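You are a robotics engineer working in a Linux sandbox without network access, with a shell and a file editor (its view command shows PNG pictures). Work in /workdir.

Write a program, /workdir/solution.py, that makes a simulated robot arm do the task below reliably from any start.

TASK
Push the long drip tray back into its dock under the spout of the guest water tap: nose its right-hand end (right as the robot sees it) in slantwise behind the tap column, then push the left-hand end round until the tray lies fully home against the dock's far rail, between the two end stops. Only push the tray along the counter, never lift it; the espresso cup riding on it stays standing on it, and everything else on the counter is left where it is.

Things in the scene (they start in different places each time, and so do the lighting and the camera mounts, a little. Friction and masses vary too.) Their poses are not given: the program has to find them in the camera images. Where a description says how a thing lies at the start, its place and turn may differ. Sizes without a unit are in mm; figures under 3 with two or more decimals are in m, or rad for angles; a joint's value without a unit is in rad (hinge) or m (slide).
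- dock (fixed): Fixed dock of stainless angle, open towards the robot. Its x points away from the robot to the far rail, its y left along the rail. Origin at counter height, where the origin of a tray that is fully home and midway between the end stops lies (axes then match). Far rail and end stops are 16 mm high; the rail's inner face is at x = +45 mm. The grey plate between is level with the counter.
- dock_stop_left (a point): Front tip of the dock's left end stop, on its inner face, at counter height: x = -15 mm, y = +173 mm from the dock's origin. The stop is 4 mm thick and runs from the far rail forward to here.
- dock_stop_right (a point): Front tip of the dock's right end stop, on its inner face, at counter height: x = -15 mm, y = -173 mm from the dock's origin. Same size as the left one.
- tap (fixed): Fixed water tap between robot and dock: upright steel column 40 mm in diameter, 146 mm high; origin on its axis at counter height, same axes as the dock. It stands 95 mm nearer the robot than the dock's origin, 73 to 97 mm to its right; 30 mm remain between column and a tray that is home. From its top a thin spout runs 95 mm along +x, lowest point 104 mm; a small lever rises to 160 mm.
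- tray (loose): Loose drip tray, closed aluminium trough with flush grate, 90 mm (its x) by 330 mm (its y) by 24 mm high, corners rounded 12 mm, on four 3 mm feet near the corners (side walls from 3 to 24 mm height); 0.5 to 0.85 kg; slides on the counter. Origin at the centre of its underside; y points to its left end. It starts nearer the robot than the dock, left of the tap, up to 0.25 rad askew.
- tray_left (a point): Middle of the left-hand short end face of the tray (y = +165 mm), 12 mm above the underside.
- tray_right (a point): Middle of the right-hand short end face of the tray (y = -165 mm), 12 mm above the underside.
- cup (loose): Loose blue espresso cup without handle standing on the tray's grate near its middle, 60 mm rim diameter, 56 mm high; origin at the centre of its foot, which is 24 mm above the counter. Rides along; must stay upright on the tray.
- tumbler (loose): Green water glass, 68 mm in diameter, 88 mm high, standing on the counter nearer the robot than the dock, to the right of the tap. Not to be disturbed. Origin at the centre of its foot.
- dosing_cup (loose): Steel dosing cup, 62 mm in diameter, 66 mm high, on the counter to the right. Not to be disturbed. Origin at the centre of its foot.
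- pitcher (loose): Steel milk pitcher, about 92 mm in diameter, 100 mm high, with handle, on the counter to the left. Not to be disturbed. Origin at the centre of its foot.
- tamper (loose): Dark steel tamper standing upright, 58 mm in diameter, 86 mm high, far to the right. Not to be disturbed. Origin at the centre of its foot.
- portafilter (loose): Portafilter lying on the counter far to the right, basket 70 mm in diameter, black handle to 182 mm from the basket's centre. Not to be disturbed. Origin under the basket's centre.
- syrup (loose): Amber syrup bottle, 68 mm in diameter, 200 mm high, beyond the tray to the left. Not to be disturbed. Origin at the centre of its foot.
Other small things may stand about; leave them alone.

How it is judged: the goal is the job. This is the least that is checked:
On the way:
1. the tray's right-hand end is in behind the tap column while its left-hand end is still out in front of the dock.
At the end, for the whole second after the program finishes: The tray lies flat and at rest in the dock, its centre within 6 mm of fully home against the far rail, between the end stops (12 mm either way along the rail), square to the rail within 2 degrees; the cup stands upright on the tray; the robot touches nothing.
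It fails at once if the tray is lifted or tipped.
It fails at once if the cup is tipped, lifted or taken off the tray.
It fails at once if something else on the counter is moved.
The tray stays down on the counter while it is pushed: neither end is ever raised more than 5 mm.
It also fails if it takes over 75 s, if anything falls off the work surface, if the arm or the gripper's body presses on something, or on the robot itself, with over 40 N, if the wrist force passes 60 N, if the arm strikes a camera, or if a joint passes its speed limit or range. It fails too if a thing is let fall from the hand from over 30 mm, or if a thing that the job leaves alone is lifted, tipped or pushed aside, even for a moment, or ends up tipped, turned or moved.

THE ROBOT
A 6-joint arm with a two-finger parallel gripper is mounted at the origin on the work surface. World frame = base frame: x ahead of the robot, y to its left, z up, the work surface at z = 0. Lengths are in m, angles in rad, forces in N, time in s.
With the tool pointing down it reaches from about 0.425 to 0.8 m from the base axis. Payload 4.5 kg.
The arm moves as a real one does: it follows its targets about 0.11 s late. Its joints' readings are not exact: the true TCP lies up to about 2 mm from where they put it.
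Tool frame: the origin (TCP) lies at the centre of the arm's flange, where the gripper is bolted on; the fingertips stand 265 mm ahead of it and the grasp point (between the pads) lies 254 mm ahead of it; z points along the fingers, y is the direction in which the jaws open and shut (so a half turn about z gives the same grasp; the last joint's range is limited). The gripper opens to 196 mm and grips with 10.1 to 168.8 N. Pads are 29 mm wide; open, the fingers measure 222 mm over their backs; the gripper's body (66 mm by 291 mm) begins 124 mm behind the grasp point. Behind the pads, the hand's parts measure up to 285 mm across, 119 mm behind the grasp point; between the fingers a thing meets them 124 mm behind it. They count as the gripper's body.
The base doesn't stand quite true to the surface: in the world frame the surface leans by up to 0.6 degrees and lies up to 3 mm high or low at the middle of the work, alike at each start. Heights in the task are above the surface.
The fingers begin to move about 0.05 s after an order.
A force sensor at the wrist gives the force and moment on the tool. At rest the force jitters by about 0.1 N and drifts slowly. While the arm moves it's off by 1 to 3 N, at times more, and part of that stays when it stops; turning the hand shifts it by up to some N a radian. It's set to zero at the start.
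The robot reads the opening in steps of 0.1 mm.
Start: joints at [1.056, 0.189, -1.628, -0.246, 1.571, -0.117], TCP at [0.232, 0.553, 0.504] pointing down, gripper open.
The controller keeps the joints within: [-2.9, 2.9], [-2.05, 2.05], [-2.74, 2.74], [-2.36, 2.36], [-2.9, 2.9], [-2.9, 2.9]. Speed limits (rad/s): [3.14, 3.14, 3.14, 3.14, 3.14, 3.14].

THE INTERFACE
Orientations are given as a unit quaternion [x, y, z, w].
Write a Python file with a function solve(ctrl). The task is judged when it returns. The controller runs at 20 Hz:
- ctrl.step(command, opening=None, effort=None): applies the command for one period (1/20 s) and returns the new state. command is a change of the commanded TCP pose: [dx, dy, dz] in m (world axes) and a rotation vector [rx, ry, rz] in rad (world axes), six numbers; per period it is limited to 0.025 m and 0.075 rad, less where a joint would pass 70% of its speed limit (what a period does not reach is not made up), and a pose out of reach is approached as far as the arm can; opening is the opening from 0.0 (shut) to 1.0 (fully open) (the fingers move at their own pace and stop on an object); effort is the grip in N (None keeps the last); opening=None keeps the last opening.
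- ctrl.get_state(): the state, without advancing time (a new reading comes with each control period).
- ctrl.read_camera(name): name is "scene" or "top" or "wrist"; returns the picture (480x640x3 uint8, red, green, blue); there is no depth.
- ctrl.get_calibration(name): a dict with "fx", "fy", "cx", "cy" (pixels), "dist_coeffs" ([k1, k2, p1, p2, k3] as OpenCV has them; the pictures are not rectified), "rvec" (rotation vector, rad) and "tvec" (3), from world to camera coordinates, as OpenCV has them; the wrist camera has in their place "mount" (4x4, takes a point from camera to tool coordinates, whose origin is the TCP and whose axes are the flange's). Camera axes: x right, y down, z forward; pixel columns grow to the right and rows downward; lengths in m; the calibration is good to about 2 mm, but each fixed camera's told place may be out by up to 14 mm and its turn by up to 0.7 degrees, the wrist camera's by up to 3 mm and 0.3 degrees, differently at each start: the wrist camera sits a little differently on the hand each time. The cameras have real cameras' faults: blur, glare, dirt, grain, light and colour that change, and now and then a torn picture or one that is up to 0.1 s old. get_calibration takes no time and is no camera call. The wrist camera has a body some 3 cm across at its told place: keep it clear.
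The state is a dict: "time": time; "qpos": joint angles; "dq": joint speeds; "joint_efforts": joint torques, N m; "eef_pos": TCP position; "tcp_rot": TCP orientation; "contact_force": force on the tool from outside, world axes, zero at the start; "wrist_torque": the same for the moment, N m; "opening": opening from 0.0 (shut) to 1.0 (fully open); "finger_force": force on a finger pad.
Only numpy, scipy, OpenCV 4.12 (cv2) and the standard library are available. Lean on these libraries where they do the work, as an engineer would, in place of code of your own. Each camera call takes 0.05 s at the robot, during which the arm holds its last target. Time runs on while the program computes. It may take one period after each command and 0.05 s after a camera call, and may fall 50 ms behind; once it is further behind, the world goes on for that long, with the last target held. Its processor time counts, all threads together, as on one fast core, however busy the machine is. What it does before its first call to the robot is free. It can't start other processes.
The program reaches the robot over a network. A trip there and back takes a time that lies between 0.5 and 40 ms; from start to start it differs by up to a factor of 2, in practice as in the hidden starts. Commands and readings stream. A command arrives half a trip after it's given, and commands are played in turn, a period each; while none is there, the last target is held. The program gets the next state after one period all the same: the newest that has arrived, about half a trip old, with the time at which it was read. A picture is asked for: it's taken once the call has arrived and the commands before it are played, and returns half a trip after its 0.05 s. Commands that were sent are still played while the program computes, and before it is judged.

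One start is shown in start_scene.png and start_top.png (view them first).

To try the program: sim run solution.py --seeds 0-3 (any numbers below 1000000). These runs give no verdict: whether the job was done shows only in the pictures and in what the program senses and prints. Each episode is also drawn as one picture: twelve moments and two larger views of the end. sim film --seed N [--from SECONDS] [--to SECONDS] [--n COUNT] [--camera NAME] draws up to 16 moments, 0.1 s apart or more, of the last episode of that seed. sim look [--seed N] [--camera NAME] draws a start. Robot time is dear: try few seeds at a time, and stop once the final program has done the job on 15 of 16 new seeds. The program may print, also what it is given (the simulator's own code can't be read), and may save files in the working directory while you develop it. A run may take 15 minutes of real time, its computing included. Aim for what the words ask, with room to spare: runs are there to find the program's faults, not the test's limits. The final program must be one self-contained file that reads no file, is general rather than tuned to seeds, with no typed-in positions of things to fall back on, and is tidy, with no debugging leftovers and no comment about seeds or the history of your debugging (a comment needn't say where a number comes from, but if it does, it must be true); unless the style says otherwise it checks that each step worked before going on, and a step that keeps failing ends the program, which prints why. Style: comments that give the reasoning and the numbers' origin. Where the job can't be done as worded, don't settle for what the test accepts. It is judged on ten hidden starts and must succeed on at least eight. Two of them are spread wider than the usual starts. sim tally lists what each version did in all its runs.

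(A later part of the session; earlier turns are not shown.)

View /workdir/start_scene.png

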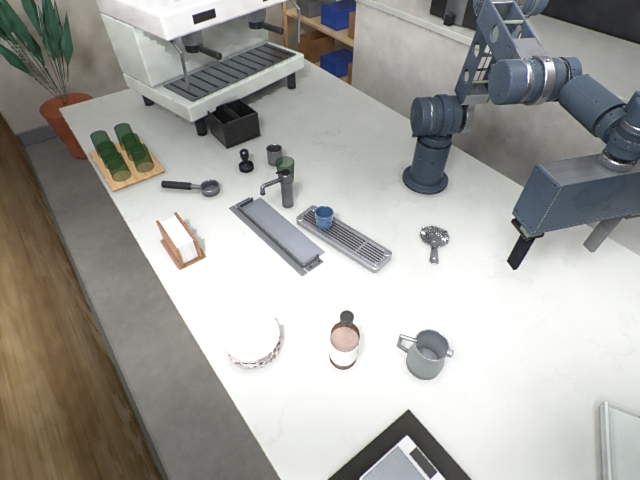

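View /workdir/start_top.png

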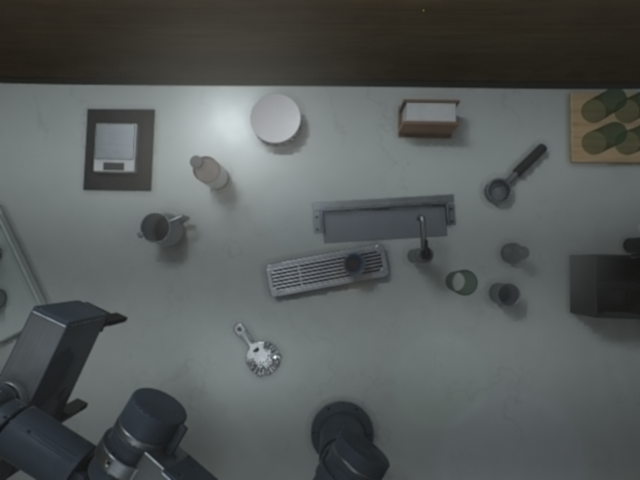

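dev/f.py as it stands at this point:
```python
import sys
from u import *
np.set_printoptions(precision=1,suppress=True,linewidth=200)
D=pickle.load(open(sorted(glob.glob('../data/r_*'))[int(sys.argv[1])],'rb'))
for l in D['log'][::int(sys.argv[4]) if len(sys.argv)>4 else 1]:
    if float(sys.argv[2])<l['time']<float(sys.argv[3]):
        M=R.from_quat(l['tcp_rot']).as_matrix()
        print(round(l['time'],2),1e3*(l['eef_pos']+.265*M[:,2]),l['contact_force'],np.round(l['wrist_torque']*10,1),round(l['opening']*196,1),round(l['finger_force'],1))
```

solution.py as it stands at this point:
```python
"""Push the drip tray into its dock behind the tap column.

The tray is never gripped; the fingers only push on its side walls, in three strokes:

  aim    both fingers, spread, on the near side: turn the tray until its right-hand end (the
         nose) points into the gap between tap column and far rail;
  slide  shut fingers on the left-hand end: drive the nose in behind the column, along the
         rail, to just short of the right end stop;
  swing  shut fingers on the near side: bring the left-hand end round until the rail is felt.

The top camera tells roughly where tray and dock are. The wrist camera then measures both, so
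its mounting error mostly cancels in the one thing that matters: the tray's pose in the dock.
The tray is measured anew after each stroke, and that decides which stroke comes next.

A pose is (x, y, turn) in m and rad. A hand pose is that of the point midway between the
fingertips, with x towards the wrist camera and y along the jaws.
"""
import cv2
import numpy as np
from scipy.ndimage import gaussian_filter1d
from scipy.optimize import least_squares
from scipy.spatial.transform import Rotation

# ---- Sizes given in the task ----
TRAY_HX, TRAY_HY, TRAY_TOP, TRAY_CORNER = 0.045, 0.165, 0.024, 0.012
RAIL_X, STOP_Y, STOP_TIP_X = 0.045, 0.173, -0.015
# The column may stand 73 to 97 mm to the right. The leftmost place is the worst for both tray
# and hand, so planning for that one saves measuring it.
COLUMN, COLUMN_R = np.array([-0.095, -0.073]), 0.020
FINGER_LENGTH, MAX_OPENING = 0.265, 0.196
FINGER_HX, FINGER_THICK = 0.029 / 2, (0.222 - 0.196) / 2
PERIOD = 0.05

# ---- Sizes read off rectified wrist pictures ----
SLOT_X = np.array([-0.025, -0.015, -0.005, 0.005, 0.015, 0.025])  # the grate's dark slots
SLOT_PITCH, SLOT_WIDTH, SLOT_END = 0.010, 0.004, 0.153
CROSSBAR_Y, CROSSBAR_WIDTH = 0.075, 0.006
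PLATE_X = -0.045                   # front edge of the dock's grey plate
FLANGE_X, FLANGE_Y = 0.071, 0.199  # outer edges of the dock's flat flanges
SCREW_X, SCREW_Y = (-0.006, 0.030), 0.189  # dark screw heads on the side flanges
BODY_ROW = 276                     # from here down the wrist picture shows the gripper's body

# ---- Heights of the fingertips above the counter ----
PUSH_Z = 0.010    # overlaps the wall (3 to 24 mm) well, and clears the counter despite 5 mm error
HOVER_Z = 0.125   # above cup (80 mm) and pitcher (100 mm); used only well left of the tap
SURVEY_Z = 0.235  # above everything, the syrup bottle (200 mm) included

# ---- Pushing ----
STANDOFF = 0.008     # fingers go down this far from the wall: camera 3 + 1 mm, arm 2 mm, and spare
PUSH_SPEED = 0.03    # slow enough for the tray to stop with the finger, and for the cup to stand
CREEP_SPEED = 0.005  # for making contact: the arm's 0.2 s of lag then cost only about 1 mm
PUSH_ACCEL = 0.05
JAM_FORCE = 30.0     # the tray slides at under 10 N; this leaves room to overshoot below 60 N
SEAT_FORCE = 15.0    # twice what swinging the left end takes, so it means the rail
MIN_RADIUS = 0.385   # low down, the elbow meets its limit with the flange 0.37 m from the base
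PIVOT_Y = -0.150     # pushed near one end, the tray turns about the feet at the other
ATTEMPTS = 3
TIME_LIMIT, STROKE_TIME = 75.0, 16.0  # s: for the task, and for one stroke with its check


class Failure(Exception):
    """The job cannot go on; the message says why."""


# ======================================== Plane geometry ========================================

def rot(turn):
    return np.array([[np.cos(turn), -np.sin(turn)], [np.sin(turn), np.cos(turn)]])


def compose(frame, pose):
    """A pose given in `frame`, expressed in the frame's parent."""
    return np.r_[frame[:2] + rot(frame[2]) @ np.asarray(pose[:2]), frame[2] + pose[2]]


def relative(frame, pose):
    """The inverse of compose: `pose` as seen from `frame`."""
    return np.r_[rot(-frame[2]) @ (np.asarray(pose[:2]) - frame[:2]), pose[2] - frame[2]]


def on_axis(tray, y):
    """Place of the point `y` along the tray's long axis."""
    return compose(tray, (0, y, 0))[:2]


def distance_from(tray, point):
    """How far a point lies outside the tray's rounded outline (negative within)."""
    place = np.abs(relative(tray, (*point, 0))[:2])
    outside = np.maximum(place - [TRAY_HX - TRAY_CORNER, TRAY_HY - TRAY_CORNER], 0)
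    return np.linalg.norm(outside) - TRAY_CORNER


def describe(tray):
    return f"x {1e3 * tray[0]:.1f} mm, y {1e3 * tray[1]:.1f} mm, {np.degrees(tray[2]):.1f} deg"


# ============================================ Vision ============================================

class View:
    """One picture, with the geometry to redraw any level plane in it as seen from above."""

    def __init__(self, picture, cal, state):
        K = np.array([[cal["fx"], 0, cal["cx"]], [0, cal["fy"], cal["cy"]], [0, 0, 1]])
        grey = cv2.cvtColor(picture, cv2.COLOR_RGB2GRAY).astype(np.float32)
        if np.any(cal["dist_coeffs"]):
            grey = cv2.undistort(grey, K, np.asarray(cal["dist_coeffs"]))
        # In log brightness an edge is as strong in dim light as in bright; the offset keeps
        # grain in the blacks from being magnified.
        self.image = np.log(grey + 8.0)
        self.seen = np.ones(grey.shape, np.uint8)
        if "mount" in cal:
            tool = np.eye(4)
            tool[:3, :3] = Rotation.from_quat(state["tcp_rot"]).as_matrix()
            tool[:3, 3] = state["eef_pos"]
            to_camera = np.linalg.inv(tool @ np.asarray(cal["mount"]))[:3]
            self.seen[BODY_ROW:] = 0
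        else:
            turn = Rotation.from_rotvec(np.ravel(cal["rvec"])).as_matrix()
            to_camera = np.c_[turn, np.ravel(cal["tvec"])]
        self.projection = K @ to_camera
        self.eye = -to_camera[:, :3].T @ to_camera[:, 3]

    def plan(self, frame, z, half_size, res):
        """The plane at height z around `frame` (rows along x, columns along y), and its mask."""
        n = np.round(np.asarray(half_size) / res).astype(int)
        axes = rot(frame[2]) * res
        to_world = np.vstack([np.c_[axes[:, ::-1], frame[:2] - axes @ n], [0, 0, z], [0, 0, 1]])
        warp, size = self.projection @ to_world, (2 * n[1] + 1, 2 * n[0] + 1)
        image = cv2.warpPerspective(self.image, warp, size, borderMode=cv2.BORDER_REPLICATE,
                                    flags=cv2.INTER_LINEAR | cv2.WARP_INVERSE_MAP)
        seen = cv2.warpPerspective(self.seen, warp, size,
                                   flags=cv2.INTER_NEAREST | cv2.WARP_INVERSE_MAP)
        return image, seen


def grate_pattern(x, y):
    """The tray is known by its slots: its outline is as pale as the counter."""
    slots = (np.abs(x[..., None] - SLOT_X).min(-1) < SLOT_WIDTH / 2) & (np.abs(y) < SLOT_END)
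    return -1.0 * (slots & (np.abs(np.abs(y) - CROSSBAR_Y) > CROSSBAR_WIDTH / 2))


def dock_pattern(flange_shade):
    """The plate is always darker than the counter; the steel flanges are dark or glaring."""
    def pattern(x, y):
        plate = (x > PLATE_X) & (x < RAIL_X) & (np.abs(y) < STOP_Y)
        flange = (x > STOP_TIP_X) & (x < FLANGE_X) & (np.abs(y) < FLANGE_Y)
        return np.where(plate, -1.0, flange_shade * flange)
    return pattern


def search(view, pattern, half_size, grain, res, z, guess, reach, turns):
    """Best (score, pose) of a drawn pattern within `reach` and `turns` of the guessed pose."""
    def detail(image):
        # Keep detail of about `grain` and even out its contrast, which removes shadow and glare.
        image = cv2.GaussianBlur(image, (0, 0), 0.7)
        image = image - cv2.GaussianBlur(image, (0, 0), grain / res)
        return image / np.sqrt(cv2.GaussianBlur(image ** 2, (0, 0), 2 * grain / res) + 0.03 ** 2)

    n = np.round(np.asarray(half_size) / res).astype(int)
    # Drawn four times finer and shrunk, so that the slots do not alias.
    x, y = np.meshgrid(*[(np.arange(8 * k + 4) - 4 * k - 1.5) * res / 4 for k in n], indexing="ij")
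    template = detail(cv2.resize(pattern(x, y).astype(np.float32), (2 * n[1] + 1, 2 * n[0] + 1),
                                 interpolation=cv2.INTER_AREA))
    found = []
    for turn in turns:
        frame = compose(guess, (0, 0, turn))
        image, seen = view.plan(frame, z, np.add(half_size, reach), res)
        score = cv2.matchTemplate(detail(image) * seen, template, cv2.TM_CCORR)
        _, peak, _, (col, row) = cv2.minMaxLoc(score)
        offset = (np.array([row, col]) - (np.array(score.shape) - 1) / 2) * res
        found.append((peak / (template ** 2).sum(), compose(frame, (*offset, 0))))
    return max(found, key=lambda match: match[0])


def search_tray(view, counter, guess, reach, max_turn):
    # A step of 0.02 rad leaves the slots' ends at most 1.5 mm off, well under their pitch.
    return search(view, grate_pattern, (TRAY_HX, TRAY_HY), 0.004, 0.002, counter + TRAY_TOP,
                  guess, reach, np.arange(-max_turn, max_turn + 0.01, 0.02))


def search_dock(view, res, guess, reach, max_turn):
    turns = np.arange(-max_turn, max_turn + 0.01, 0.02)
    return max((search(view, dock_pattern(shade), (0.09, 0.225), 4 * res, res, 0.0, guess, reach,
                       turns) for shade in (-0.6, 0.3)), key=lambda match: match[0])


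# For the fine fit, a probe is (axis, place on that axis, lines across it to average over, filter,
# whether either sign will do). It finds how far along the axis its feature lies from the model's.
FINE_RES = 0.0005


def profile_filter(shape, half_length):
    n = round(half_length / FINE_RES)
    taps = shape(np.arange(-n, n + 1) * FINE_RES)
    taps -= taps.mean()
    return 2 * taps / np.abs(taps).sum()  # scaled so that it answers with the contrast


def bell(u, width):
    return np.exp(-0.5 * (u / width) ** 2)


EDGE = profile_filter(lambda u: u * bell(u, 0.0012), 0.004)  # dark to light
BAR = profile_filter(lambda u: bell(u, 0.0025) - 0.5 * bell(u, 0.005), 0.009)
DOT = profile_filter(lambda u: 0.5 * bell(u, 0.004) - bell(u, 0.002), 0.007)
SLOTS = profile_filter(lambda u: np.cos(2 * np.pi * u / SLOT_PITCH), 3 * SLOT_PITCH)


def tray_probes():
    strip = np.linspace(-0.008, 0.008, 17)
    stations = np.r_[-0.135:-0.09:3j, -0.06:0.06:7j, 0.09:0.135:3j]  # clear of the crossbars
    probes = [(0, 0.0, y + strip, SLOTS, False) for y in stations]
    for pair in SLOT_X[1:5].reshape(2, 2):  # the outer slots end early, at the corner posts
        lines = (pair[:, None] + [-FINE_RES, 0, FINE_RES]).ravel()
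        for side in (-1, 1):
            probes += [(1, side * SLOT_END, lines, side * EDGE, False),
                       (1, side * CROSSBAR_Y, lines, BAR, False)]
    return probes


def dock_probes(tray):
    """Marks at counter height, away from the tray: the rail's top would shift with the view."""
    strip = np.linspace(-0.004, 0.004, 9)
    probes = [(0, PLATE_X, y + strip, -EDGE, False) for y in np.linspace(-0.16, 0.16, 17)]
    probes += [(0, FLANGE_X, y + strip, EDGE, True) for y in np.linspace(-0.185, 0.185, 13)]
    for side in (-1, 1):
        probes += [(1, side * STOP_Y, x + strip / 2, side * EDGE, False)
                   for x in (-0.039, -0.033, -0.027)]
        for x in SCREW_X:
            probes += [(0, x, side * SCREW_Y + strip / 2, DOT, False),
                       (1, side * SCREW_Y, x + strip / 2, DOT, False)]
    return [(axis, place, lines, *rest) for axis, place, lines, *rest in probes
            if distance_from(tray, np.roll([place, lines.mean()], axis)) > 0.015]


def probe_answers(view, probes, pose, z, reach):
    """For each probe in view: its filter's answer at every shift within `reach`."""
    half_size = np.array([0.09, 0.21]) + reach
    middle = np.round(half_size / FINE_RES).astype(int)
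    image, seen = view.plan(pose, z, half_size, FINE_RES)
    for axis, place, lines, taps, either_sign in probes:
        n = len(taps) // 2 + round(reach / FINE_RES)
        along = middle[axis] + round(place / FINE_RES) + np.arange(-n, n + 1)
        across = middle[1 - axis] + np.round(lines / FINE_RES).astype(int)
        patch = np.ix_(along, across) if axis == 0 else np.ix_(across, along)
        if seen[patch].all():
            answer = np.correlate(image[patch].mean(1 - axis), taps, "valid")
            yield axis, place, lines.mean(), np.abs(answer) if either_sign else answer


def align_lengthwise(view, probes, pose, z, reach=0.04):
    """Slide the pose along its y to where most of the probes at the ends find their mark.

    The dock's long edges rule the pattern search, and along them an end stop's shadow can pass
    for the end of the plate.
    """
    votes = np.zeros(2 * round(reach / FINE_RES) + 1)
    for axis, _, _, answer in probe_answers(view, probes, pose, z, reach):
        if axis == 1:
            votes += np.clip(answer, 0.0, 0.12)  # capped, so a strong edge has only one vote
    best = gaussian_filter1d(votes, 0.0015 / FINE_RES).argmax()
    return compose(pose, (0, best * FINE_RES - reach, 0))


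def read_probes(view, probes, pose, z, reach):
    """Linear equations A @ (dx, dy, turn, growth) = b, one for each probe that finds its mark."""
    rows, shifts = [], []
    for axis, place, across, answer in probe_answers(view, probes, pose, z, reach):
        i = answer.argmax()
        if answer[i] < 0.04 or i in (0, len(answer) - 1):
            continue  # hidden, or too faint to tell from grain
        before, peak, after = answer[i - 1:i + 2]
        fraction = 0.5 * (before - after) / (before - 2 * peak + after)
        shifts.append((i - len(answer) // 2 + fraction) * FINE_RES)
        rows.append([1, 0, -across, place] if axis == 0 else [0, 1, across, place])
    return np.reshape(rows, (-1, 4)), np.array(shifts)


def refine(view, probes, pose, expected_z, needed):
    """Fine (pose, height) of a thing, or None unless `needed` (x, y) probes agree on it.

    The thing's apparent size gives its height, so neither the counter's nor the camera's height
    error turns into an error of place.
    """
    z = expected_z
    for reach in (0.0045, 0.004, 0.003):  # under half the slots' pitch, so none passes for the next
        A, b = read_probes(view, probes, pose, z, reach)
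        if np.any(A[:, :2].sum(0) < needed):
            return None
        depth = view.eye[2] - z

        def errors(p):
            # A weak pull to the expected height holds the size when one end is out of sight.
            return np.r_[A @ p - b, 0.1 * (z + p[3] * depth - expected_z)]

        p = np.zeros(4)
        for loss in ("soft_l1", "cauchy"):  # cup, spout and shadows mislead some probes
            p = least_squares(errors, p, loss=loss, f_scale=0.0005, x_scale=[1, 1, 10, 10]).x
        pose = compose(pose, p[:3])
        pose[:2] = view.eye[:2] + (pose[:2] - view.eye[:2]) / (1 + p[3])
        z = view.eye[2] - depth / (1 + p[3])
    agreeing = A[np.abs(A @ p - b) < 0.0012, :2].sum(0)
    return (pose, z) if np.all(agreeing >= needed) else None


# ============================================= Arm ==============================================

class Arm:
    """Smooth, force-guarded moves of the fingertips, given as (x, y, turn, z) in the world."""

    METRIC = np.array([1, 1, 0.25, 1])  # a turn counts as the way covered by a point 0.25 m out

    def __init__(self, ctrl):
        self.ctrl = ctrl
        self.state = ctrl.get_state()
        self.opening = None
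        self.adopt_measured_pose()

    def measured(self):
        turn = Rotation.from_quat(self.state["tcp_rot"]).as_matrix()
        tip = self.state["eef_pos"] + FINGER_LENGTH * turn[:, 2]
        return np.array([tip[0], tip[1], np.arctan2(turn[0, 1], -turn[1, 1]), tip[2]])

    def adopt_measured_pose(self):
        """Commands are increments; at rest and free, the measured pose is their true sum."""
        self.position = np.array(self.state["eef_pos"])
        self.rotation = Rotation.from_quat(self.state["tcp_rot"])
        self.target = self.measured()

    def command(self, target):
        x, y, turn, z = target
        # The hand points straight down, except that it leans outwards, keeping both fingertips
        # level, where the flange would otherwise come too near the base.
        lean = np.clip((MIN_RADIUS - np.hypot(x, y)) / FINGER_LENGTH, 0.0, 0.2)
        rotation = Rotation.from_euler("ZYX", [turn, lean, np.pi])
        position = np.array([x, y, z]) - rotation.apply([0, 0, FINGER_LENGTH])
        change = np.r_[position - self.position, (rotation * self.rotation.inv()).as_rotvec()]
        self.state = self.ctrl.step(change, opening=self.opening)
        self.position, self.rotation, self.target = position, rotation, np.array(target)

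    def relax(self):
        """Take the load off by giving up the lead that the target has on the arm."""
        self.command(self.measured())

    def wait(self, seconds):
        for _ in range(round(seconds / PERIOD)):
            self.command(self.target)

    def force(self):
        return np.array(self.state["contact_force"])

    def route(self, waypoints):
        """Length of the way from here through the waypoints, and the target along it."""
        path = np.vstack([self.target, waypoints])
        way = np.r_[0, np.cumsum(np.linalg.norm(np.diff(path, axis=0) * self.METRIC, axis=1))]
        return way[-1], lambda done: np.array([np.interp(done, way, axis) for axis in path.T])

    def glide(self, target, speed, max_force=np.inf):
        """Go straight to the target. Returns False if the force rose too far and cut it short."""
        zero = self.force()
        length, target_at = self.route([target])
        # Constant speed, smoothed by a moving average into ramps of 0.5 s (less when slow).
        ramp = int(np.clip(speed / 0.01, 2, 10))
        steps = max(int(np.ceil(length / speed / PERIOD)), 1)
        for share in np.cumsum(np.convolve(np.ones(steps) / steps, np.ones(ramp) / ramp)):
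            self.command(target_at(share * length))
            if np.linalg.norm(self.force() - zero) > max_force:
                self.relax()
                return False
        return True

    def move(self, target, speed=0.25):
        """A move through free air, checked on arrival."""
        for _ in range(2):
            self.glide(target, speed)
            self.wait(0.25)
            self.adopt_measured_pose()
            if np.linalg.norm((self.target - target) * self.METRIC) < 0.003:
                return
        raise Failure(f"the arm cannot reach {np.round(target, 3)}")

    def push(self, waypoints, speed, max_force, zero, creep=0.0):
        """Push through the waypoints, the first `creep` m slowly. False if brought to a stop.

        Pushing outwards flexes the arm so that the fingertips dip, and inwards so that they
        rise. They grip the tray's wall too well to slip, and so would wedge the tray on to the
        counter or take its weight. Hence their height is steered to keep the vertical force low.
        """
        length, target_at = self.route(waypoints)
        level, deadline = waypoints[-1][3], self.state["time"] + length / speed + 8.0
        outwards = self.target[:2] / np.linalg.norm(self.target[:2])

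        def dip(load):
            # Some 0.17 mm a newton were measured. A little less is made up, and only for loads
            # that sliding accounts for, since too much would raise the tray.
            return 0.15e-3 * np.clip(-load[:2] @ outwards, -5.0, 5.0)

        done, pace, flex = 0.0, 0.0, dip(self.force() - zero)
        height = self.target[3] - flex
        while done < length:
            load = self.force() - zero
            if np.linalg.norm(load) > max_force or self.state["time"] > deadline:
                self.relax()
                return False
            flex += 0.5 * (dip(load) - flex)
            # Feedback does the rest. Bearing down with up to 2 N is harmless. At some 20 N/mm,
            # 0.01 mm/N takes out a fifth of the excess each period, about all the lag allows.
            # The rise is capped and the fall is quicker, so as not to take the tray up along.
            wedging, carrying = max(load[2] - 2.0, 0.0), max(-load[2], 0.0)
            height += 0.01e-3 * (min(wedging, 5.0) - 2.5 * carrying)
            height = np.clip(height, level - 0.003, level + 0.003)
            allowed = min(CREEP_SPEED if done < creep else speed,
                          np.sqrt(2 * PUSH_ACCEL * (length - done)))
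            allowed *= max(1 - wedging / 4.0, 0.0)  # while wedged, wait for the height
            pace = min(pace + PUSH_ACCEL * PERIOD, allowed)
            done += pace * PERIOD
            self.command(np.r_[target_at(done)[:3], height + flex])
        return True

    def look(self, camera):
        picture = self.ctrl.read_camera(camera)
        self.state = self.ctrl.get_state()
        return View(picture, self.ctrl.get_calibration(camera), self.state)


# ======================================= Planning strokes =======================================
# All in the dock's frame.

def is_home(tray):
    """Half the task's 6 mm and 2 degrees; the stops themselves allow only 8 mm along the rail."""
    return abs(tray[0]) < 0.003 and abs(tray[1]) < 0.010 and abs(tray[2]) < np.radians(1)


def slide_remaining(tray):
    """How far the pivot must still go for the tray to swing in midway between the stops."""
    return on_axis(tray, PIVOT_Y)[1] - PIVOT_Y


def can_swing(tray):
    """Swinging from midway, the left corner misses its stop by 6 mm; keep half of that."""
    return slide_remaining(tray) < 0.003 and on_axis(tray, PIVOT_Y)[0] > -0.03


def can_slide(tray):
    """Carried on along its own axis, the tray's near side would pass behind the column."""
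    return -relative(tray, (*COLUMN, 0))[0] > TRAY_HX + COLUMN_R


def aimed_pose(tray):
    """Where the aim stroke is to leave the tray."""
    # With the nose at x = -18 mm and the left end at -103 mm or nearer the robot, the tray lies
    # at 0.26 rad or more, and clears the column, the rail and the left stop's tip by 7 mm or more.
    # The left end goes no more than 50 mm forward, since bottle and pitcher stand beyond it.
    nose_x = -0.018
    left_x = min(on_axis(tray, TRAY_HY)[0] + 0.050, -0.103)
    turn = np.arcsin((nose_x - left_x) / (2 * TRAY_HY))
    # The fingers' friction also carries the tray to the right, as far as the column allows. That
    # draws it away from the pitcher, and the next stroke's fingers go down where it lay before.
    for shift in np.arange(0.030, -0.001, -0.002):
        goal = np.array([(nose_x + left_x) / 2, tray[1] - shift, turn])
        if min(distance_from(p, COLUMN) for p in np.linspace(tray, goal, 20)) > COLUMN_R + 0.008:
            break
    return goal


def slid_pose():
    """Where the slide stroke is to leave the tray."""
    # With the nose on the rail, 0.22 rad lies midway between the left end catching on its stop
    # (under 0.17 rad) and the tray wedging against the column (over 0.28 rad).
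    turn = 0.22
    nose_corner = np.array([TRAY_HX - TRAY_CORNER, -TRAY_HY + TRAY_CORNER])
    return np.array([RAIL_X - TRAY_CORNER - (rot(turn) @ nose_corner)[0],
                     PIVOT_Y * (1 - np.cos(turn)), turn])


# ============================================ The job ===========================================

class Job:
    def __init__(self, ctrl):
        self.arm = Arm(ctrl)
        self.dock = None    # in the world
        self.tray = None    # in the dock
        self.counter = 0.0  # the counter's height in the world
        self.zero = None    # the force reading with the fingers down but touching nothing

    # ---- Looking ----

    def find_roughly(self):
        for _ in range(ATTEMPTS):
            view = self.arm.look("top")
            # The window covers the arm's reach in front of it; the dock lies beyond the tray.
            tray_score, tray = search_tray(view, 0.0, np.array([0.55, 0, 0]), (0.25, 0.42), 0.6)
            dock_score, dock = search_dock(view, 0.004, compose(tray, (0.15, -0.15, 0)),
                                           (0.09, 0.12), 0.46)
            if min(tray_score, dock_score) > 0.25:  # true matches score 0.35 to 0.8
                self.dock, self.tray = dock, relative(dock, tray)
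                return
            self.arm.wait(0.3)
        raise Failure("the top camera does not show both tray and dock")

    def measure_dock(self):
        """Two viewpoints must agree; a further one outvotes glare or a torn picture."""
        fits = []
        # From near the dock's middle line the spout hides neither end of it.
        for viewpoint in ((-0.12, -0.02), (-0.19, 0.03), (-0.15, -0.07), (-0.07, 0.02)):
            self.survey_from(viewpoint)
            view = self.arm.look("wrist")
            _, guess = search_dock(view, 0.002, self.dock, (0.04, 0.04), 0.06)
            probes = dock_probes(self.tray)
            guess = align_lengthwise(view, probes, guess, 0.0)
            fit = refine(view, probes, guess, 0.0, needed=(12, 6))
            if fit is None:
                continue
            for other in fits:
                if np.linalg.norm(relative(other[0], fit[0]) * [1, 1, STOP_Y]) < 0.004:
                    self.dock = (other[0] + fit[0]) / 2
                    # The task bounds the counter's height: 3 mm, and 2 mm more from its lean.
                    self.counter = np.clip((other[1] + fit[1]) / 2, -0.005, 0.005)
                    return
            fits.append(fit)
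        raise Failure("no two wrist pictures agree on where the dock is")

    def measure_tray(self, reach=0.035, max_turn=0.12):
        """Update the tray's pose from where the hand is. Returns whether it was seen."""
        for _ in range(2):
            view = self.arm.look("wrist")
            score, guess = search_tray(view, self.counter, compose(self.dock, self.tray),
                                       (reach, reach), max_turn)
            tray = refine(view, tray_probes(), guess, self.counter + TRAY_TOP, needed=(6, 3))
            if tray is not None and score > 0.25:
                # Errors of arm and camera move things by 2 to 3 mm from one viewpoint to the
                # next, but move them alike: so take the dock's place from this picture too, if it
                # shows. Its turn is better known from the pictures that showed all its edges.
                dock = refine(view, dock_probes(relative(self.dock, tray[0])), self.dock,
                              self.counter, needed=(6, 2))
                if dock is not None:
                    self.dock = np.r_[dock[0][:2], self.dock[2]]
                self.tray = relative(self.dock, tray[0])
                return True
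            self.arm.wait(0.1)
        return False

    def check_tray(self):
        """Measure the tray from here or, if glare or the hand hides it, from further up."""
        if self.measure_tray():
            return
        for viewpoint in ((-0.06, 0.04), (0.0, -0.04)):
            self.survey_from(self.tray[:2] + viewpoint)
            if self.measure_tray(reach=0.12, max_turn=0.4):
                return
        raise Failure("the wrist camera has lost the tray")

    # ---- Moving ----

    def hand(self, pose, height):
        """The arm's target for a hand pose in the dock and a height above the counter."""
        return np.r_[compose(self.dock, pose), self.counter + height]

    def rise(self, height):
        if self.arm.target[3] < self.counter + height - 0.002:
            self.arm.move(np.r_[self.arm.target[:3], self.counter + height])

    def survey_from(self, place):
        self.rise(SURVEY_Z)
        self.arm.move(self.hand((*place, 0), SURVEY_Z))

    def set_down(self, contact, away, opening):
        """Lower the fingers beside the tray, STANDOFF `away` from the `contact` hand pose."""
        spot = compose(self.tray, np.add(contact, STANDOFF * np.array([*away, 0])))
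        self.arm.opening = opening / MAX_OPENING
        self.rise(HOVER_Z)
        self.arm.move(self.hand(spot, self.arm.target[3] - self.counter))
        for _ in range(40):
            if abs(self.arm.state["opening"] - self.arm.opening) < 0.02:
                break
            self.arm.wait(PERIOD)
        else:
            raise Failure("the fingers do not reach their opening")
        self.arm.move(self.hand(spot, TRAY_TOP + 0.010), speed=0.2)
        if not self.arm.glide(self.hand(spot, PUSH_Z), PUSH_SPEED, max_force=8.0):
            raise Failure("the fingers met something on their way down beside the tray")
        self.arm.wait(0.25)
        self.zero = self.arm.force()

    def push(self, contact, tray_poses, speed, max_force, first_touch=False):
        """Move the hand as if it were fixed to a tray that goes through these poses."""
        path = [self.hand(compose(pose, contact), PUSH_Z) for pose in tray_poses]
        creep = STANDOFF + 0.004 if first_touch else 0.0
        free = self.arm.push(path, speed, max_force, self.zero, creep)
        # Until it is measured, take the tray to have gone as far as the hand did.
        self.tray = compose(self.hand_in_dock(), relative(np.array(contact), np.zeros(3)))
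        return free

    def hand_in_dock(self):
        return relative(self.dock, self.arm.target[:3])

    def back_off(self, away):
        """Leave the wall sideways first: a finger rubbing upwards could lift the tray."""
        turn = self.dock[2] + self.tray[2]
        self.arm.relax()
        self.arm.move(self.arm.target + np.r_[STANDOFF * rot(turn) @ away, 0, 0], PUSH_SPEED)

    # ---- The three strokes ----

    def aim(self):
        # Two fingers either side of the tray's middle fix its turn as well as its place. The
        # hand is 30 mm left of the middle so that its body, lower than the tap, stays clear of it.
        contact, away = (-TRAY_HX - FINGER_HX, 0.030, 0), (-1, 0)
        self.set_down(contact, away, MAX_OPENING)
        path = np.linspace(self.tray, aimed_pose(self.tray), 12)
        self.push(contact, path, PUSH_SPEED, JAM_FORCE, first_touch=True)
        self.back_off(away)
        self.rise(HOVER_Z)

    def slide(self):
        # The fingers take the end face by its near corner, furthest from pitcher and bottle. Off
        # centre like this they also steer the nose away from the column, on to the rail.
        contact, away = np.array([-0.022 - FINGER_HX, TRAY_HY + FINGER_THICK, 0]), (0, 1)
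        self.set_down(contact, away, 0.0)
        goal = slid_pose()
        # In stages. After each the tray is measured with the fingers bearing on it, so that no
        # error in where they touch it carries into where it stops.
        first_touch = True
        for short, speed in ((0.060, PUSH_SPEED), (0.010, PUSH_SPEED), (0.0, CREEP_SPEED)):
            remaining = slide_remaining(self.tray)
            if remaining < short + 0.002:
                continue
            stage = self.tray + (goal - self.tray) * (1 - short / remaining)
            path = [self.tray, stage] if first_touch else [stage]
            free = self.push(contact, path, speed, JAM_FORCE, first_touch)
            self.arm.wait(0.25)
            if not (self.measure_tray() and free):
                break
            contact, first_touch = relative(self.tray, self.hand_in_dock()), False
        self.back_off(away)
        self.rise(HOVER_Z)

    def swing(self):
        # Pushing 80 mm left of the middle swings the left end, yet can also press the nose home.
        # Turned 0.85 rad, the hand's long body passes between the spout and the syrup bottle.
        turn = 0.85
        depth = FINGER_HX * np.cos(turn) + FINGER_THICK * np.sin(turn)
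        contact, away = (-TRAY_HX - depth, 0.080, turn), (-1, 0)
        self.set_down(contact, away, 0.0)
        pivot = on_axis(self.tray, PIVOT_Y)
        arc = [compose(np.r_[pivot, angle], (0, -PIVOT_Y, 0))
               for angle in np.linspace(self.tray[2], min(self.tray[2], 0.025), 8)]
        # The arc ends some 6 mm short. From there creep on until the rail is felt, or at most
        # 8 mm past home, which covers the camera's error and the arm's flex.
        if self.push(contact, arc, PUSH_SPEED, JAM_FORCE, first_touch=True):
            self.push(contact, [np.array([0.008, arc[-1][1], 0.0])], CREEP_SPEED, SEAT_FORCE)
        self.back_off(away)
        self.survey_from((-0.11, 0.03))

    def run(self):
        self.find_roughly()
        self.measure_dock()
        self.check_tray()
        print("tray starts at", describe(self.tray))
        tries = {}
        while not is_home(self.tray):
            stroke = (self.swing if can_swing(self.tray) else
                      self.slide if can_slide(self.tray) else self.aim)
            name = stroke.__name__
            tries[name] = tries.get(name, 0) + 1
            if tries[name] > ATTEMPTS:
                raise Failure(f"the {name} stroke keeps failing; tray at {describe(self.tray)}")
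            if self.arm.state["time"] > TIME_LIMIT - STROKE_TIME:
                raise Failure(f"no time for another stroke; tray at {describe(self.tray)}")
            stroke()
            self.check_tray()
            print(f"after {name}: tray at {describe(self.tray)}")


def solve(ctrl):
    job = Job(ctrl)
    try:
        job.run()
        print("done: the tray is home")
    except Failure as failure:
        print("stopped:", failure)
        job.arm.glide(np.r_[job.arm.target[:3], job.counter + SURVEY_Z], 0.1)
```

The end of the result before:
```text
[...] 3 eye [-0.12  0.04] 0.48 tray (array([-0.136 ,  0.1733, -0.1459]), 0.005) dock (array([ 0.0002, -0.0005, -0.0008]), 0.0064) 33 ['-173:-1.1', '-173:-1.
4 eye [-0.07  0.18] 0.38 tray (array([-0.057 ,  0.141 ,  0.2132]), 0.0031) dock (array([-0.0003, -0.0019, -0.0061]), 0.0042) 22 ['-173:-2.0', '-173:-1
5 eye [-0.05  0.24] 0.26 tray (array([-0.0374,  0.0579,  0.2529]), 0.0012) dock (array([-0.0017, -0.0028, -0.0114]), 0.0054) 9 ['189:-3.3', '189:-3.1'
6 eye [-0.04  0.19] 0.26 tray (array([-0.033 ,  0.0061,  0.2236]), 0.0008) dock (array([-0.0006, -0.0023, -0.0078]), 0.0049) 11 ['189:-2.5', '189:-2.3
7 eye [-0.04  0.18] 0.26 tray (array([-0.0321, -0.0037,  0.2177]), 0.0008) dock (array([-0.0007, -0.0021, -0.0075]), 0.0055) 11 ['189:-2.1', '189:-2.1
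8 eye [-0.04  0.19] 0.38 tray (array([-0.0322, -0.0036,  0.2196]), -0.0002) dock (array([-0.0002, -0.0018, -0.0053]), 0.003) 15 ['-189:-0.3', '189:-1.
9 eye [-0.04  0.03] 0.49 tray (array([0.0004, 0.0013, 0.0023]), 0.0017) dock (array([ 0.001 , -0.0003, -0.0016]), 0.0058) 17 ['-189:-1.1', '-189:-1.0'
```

```bash
cd /workdir; sed -i 's/(-0.006, 0.030), 0.189 /(-0.005, 0.030), 0.189 /; s/needed=(12, 6))/needed=(12, 5))/' solution.py; sh dev/mk.sh; sim run dev/rec.py --seeds 44 | cut -c1-150;  sim run dev/rec.py --seeds 51| cut -c1-150; cd dev; python3 f.py -2 10.5 13 2; python3 f.py -2 39.5 46 2
```

```text
seed 44: ran (52.94 s, 0.67 s of it while the program computed)
  peaks (forces smoothed over 0.04 s; joint_speed as a share of its limit): {'wrist_N': 17.79, 'joint_speed': 0.35}
  printed:
      dock [ 0.5912 -0.0411  0.12  ] [ 0.5774 -0.0395  0.1229] 0.005 3
      t=5.3 look True exp [-0.1334  0.166   0.24  ] got [-0.1306  0.1672  0.2284] hand [-0.0759 -0.1264 -0.2314] dock [ 0.5772 -0.0395  0.1229] col 0.
    tray starts at x -130.6 mm, y 167.2 mm, 13.1 deg
      t=15.9 push True F med/max 5.1 10.4 Fz -2.9 0.0 6.3 dz 0.1 q3 -2.678
      t=17.8 look True exp [-0.068   0.1372  0.3078] got [-0.0716  0.1396  0.3075] hand [-0.0659  0.0279  0.0001] dock [ 0.5778 -0.04    0.1229] col 0
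    after aim: tray at x -71.6 mm, y 139.6 mm, 17.6 deg
      t=27.3 push True F med/max 5.5 8.7 Fz -3.3 -0.3 3.2 dz -1.2 q3 -2.486
      t=27.6 look True exp [-0.0486  0.055   0.2558] got [-0.0419  0.0613  0.2994] hand [-0.0352  0.175  -0.0437] dock [ 0.5761 -0.0405  0.1229] col 0
      t=29.9 push True F med/max 8.1 9.4 Fz -1.2 -0.2 0.4 dz -1.6 q3 -2.475
      t=30.2 look True exp [-0.034   0.0059  0.2317] got [-0.0333  0.0063  0.2374] hand [-0.0351  0.1752 -0.0494] dock [ 0.5764 -0.0405  0.1229] col 0
      t=32.4 push True F med/max 8.0 8.9 Fz -0.5 0.2 0.7 dz -1.7 q3 -2.446
      t=32.7 look True exp [-0.0326 -0.0036  0.22  ] got [-0.0316 -0.003   0.2261] hand [-0.035   0.1751 -0.0555] dock [ 0.5763 -0.0407  0.1229] col 0
      t=34.7 look True exp [-0.0316 -0.003   0.2261] got [-0.0329 -0.0034  0.2254] hand [-0.0353  0.1849 -0.054 ] dock [ 0.5769 -0.0405  0.1229] col 0
    after slide: tray at x -32.9 mm, y -3.4 mm, 12.9 deg
      t=45.0 push True F med/max 4.0 13.6 Fz -3.4 -0.1 11.8 dz 0.2 q3 -2.482
      t=47.5 push False F med/max 6.0 14.1 Fz -0.3 0.4 7.5 dz -0.2 q3 -2.324
      t=51.5 look True exp [0.005  0.0005 0.0053] got [-0.     -0.0001 -0.0015] hand [-0.1104  0.0288  0.002 ] dock [ 0.5774 -0.0393  0.1229] col 0.02
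    after swing: tray at x -0.0 mm, y -0.1 mm, -0.1 deg
    done: the tray is home
seed 44 drawn, picture: /workdir/pics/film_11_44.png
1 run
seed 51: ran (52.73 s, 0.61 s of it while the program computed)
  peaks (forces smoothed over 0.04 s; joint_speed as a share of its limit): {'wrist_N': 15.17, 'joint_speed': 0.36}
  printed:
      dock [ 0.5529 -0.1801 -0.08  ] [ 0.5582 -0.191  -0.0758] 0.0012689313183444628 3
      t=5.8 look True exp [-0.1231  0.1577  0.22  ] got [-0.1244  0.1579  0.2178] hand [-0.0947 -0.099  -0.2227] dock [ 0.558  -0.1908 -0.0758] col 0.
    tray starts at x -124.4 mm, y 157.9 mm, 12.5 deg
      t=15.2 push True F med/max 5.0 6.5 Fz -3.5 -0.2 4.7 dz -0.8 q3 -2.685
      t=17.1 look True exp [-0.064   0.1279  0.2827] got [-0.0635  0.1299  0.2842] hand [-0.0687  0.0291 -0.0016] dock [ 0.5575 -0.1912 -0.0758] col 0
    after aim: tray at x -63.5 mm, y 129.9 mm, 16.3 deg
      t=26.4 push True F med/max 4.1 8.5 Fz -3.1 -0.1 5.8 dz -0.8 q3 -2.499
      t=26.7 look True exp [-0.0462  0.0553  0.2483] got [-0.0403  0.0603  0.2842] hand [-0.0348  0.177  -0.0359] dock [ 0.5553 -0.1926 -0.0758] col 0
      t=29.0 push True F med/max 6.1 7.4 Fz -1.1 -0.2 0.8 dz -1.1 q3 -2.483
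      t=29.3 look True exp [-0.0338  0.006   0.2297] got [-0.0336  0.006   0.2353] hand [-0.0346  0.177  -0.0414] dock [ 0.5559 -0.1923 -0.0758] col 0
      t=31.4 push True F med/max 6.1 6.9 Fz -0.8 0.1 0.7 dz -1.1 q3 -2.451
      t=31.7 look True exp [-0.0326 -0.0036  0.22  ] got [-0.0319 -0.0033  0.2243] hand [-0.0346  0.177  -0.0458] dock [ 0.5558 -0.1923 -0.0758] col 0
      t=33.7 look True exp [-0.0319 -0.0033  0.2243] got [-0.0319 -0.0033  0.224 ] hand [-0.0358  0.1852 -0.0452] dock [ 0.556  -0.1918 -0.0758] col 0
    after slide: tray at x -31.9 mm, y -3.3 mm, 12.8 deg
      t=43.3 push True F med/max 3.6 8.3 Fz -2.2 0.1 6.1 dz 0.1 q3 -2.459
      t=47.3 push False F med/max 10.7 14.1 Fz -0.4 4.9 7.7 dz -0.1 q3 -2.309
      t=51.3 look True exp [0.0022 0.0003 0.0086] got [-0.0004 -0.0002  0.0019] hand [-0.1113  0.029  -0.0014] dock [ 0.5581 -0.1906 -0.0758] col 0.02
    after swing: tray at x -0.4 mm, y -0.2 mm, 0.1 deg
    done: the tray is home
seed 51 drawn, picture: /workdir/pics/film_12_51.png
1 run
10.57 [357.  116.5  14.9] [-0.   0.   0.2] [ 0.3 -1.   0. ] 196.1 0.0
10.67 [357.4 116.7  14.9] [ 0.3 -0.2 -0.2] [ 0.3 -0.9 -0.1] 196.1 0.0
10.77 [357.9 116.9  14.9] [ 0.2 -0.1 -0.4] [ 0.3 -0.8 -0. ] 196.1 0.0
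10.87 [358.4 117.   14.8] [ 0.1 -0.4 -0.2] [ 0.3 -0.8  0. ] 196.1 0.0
10.97 [358.8 117.2  14.8] [ 0.2 -0.3  0.1] [ 0.4 -0.7 -0.1] 196.1 0.0
11.07 [359.3 117.4  14.8] [ 0.3 -0.4  0.1] [ 0.3 -0.7 -0.1] 196.1 0.0
11.17 [359.8 117.6  14.8] [-0.1 -0.5 -0.1] [ 0.3 -0.6  0. ] 196.1 0.0
11.27 [360.3 117.7  14.8] [-0.  -0.5  0.1] [ 0.2 -0.6  0. ] 196.1 0.0
11.37 [360.7 117.9  14.9] [-0.5 -0.3  0. ] [ 0.3 -0.5  0. ] 196.1 0.0
11.47 [361.2 117.8  14.9] [-0.1 -0.2  0.1] [ 0.2 -0.5  0.1] 196.1 0.0
11.57 [361.6 117.6  14.9] [-0.1 -0.4  0.2] [ 0.3 -0.5 -0. ] 196.1 0.0
11.67 [362.1 117.4  14.9] [ 0.  -0.2 -0.2] [ 0.2 -0.4  0. ] 196.1 0.0
11.77 [362.5 117.2  14.9] [ 0.2 -0.2 -0.1] [ 0.1 -0.3  0. ] 196.1 0.0
11.87 [362.7 117.1  14.7] [-3.4  0.4  2.3] [-0.2  8.7 -3.2] 195.9 1.6
11.97 [362.7 117.1  14.7] [-7.1  1.3  5.8] [ 0.3 17.7 -6.2] 195.9 3.2
12.07 [362.7 117.   14.7] [-8.   1.8  6.2] [ 0.2 19.2 -6.7] 195.9 3.4
12.17 [362.7 117.   14.7] [-6.7  1.2  4.3] [ 0.9 16.2 -5.5] 195.9 2.8
12.27 [362.7 117.   14.7] [-6.1  1.3  3.9] [ 1.6 15.7 -5.2] 195.9 2.7
12.37 [362.7 117.   14.7] [-7.9  2.1  5.5] [ 1.8 19.3 -6.5] 195.9 3.3
12.47 [362.7 116.9  14.7] [-8.2  2.   5.4] [ 1.8 20.2 -6.8] 195.9 3.5
12.57 [362.7 116.9  14.7] [-8.5  2.3  6.1] [ 1.8 21.  -7.1] 195.9 3.7
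12.67 [362.7 116.9  14.7] [-8.6  2.2  6.2] [ 1.8 21.3 -7.2] 195.9 3.7
12.77 [362.7 116.9  14.8] [-6.8  1.2  2.5] [ 2.1 17.1 -5.5] 195.9 2.8
12.87 [362.8 116.9  14.8] [-6.6  1.8  2.6] [ 3.8 17.7 -5.6] 195.9 2.9
12.97 [363.5 116.6  15.2] [-2.9 -0.2 -2.6] [ 3.   9.8 -3. ] 195.9 1.4
39.58 [452.    3.7  14.7] [ 0.3 -0.4  0.3] [ 0.1 -0.   0. ] 0.5 0.0
39.68 [452.5   3.8  14.7] [-0.3 -0.2  0.3] [ 0.1 -0.   0.1] 0.5 0.0
39.78 [452.9   4.   14.7] [0.1 0.2 0. ] [ 0.2  0.  -0.1] 0.5 0.0
39.88 [453.4   4.2  14.7] [ 0.2  0.1 -0.1] [ 0.1 -0.1 -0. ] 0.5 0.0
39.98 [453.9   4.3  14.7] [ 0.1  0.  -0. ] [ 0.  -0.1  0. ] 0.5 0.0
40.08 [454.3   4.5  14.7] [ 0.1  0.  -0.1] [ 0.1 -0.1  0.1] 0.5 0.0
40.18 [454.8   4.7  14.7] [-0.2 -0.2 -0.1] [ 0.1 -0.1  0. ] 0.5 0.0
40.28 [455.3   4.9  14.7] [-0.3 -0.3 -0.1] [ 0.1 -0.1  0.1] 0.5 0.0
40.38 [455.7   5.   14.7] [-0.1 -0.5  0.2] [ 0.1 -0.   0.1] 0.5 0.0
40.48 [456.2   5.2  14.7] [ 0.1 -0.3  0.2] [ 0.1 -0.1  0.1] 0.5 0.0
40.58 [456.7   5.4  14.7] [-0.  -0.3 -0.1] [ 0.  -0.   0.1] 0.5 0.0
40.68 [457.    5.6  14.7] [-0.1 -0.4  0. ] [ 0.1 -0.1  0. ] 0.5 0.0
40.78 [457.3   5.7  14.7] [-0.2 -0.2 -0. ] [ 0.1 -0.1  0.1] 0.5 0.0
40.88 [457.6   5.9  14.7] [-0.2 -0.4  0. ] [ 0.1 -0.1  0.1] 0.5 0.0
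40.98 [457.9   6.1  14.7] [ 0.  -0.4  0.1] [ 0.1 -0.1  0.2] 0.5 0.0
41.08 [458.2   6.3  14.7] [ 0.  -0.3 -0.2] [0.  0.  0.1] 0.5 0.0
41.18 [458.4   6.5  14.7] [-0.1 -0.5 -0.3] [ 0.1 -0.   0.1] 0.5 0.0
41.28 [458.7   6.7  14.7] [ 0.1 -0.7 -0.2] [ 0.1 -0.1  0.1] 0.5 0.0
41.38 [459.    6.9  14.6] [ 0.3 -0.6  0. ] [0.1 0.  0.1] 0.5 0.0
41.48 [459.4   7.2  14.6] [ 0.1 -0.5 -0.2] [-0.1  0.1  0. ] 0.5 0.0
41.58 [459.7   7.4  14.4] [-3.7 -1.9  2.2] [-3.8 10.6  0.1] 0.5 2.1
41.68 [460.    7.6  14.3] [-10.2  -3.1   7.5] [-7.7 28.9  0.3] 0.5 5.7
41.78 [460.1   7.6  14.2] [-12.7  -4.1  10.9] [-9.4 34.5  0.3] 0.5 6.8
41.88 [460.    7.6  14.2] [-12.8  -4.2  11.9] [-9.6 34.5  0.4] 0.5 6.9
41.98 [460.    7.7  14.2] [-12.   -4.5  10.6] [-9.8 32.7  0.4] 0.5 6.6
42.08 [460.    7.7  14.3] [-11.   -4.4   9.2] [-10.   30.4   0.3] 0.5 6.1
42.18 [460.    7.7  14.3] [-10.4  -4.5   7.9] [-10.1  28.3   0.2] 0.5 5.7
42.28 [459.9   7.7  14.4] [-9.5 -4.4  6.6] [-10.4  26.2   0.2] 0.5 5.3
42.38 [459.9   7.7  14.4] [-9.  -4.4  5.6] [-10.5  24.4   0.1] 0.5 5.0
42.48 [459.9   7.7  14.4] [-8.9 -4.8  5. ] [-11.1  24.4  -0. ] 0.5 5.0
42.58 [460.1   7.9  14.5] [-6.9 -2.5  3. ] [-5.8 19.6  0.3] 0.5 3.8
42.68 [460.6   8.4  14.8] [-4.  -1.6 -0.8] [-3.6 12.2  0.1] 0.5 2.2
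42.78 [461.7   9.2  15.2] [-2.7 -0.7 -3.2] [-1.3  9.2  0.2] 0.5 1.5
42.88 [463.   10.2  15.4] [-3.5 -0.6 -3.2] [ 0.  10.5  0.4] 0.5 1.6
42.98 [464.4  11.1  15.4] [-4.3  0.2 -3.3] [ 1.1 11.4  0.3] 0.5 1.7
43.08 [466.1  12.1  15.4] [-4.   0.6 -3. ] [ 1.7 11.5  0.4] 0.5 1.7
43.18 [467.9  13.2  15.3] [-3.9  0.3 -2.9] [ 1.8 11.4  0.5] 0.5 1.7
43.28 [469.8  14.2  15.2] [-4.7 -0.  -2.1] [ 1.1 12.8  0.4] 0.5 2.0
43.38 [471.6  15.2  15.2] [-4.  -0.5 -2.2] [ 0.4 12.7  0.3] 0.5 2.0
43.48 [473.4  16.3  15.2] [-5.  -0.4 -1.2] [-0.1 13.7  0.4] 0.5 2.3
43.58 [475.2  17.3  15.1] [-6.  -0.4 -0.4] [-0.3 15.6  0.4] 0.5 2.7
43.68 [477.   18.4  15.1] [-5.8 -0.5 -0.3] [-0.2 15.5  0.5] 0.5 2.7
43.78 [478.8  19.4  15.1] [-5.5 -0.4 -0.5] [-0.1 15.1  0.4] 0.5 2.6
43.88 [480.6  20.4  15.1] [-5.3 -0.3 -1.2] [-0.1 15.5  0.4] 0.5 2.7
43.98 [482.5  21.4  15.1] [-5.7 -0.4  0.2] [-0.2 16.6  0.3] 0.5 2.9
44.08 [484.3  22.4  15. ] [-6.4 -0.2  0.6] [-0.1 17.1  0.4] 0.5 3.0
44.18 [486.1  23.3  15. ] [-6.1 -0.2 -0.3] [-0.1 17.   0.3] 0.5 3.0
44.28 [488.   24.3  15. ] [-6.   0.1  0.5] [ 0.  17.   0.4] 0.5 3.0
44.38 [489.8  25.2  15. ] [-6.  -0.1  0.5] [-0.  16.6  0.4] 0.5 2.9
44.48 [491.7  26.1  15. ] [-5.6 -0.7 -0.2] [-0.2 16.4  0.3] 0.5 2.9
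44.58 [493.5  27.   15. ] [-5.6 -0.   0.3] [ 0.1 16.1  0.3] 0.5 2.8
44.68 [495.2  27.8  15.1] [-5.9 -0.3 -0.3] [-0.  15.6  0.2] 0.5 2.8
44.78 [496.5  28.4  15.1] [-5.6  0.  -0. ] [-0.2 15.5  0.2] 0.5 2.7
44.88 [497.5  28.8  15.1] [-5.4 -0.3 -0.1] [-0.3 15.3  0.2] 0.5 2.7
44.98 [498.1  29.1  15.1] [-5.4 -0.2 -0. ] [-0.4 15.1  0.3] 0.5 2.7
45.08 [498.4  29.2  15. ] [-5.8 -0.4  0.4] [-0.5 15.7  0.3] 0.5 2.8
45.18 [498.7  29.3  15. ] [-5.9 -0.1  0.3] [ 0.1 16.5  0.4] 0.5 2.9
45.28 [499.1  29.4  15. ] [-5.9 -0.2  0.2] [ 0.6 16.8  0.4] 0.5 3.0
45.38 [499.5  29.6  15. ] [-6.   0.2  0.5] [ 1.1 17.1  0.4] 0.5 3.0
45.48 [500.   29.7  15. ] [-6.1  0.   0.6] [ 1.4 17.2  0.4] 0.5 3.0
45.58 [500.4  29.8  15. ] [-6.2  0.2  0.5] [ 1.6 17.3  0.4] 0.5 3.0
45.68 [500.8  29.9  15. ] [-6.5  0.4  0.4] [ 1.7 17.4  0.5] 0.5 3.0
45.78 [501.3  30.   15. ] [-6.2  0.5  0.7] [ 1.7 17.3  0.4] 0.5 3.0
45.88 [501.7  30.2  15. ] [-6.3  0.6  0.8] [ 1.8 17.3  0.4] 0.5 3.0
45.98 [502.1  30.3  15. ] [-6.2  0.5  0.7] [ 1.8 17.3  0.4] 0.5 3.0
```

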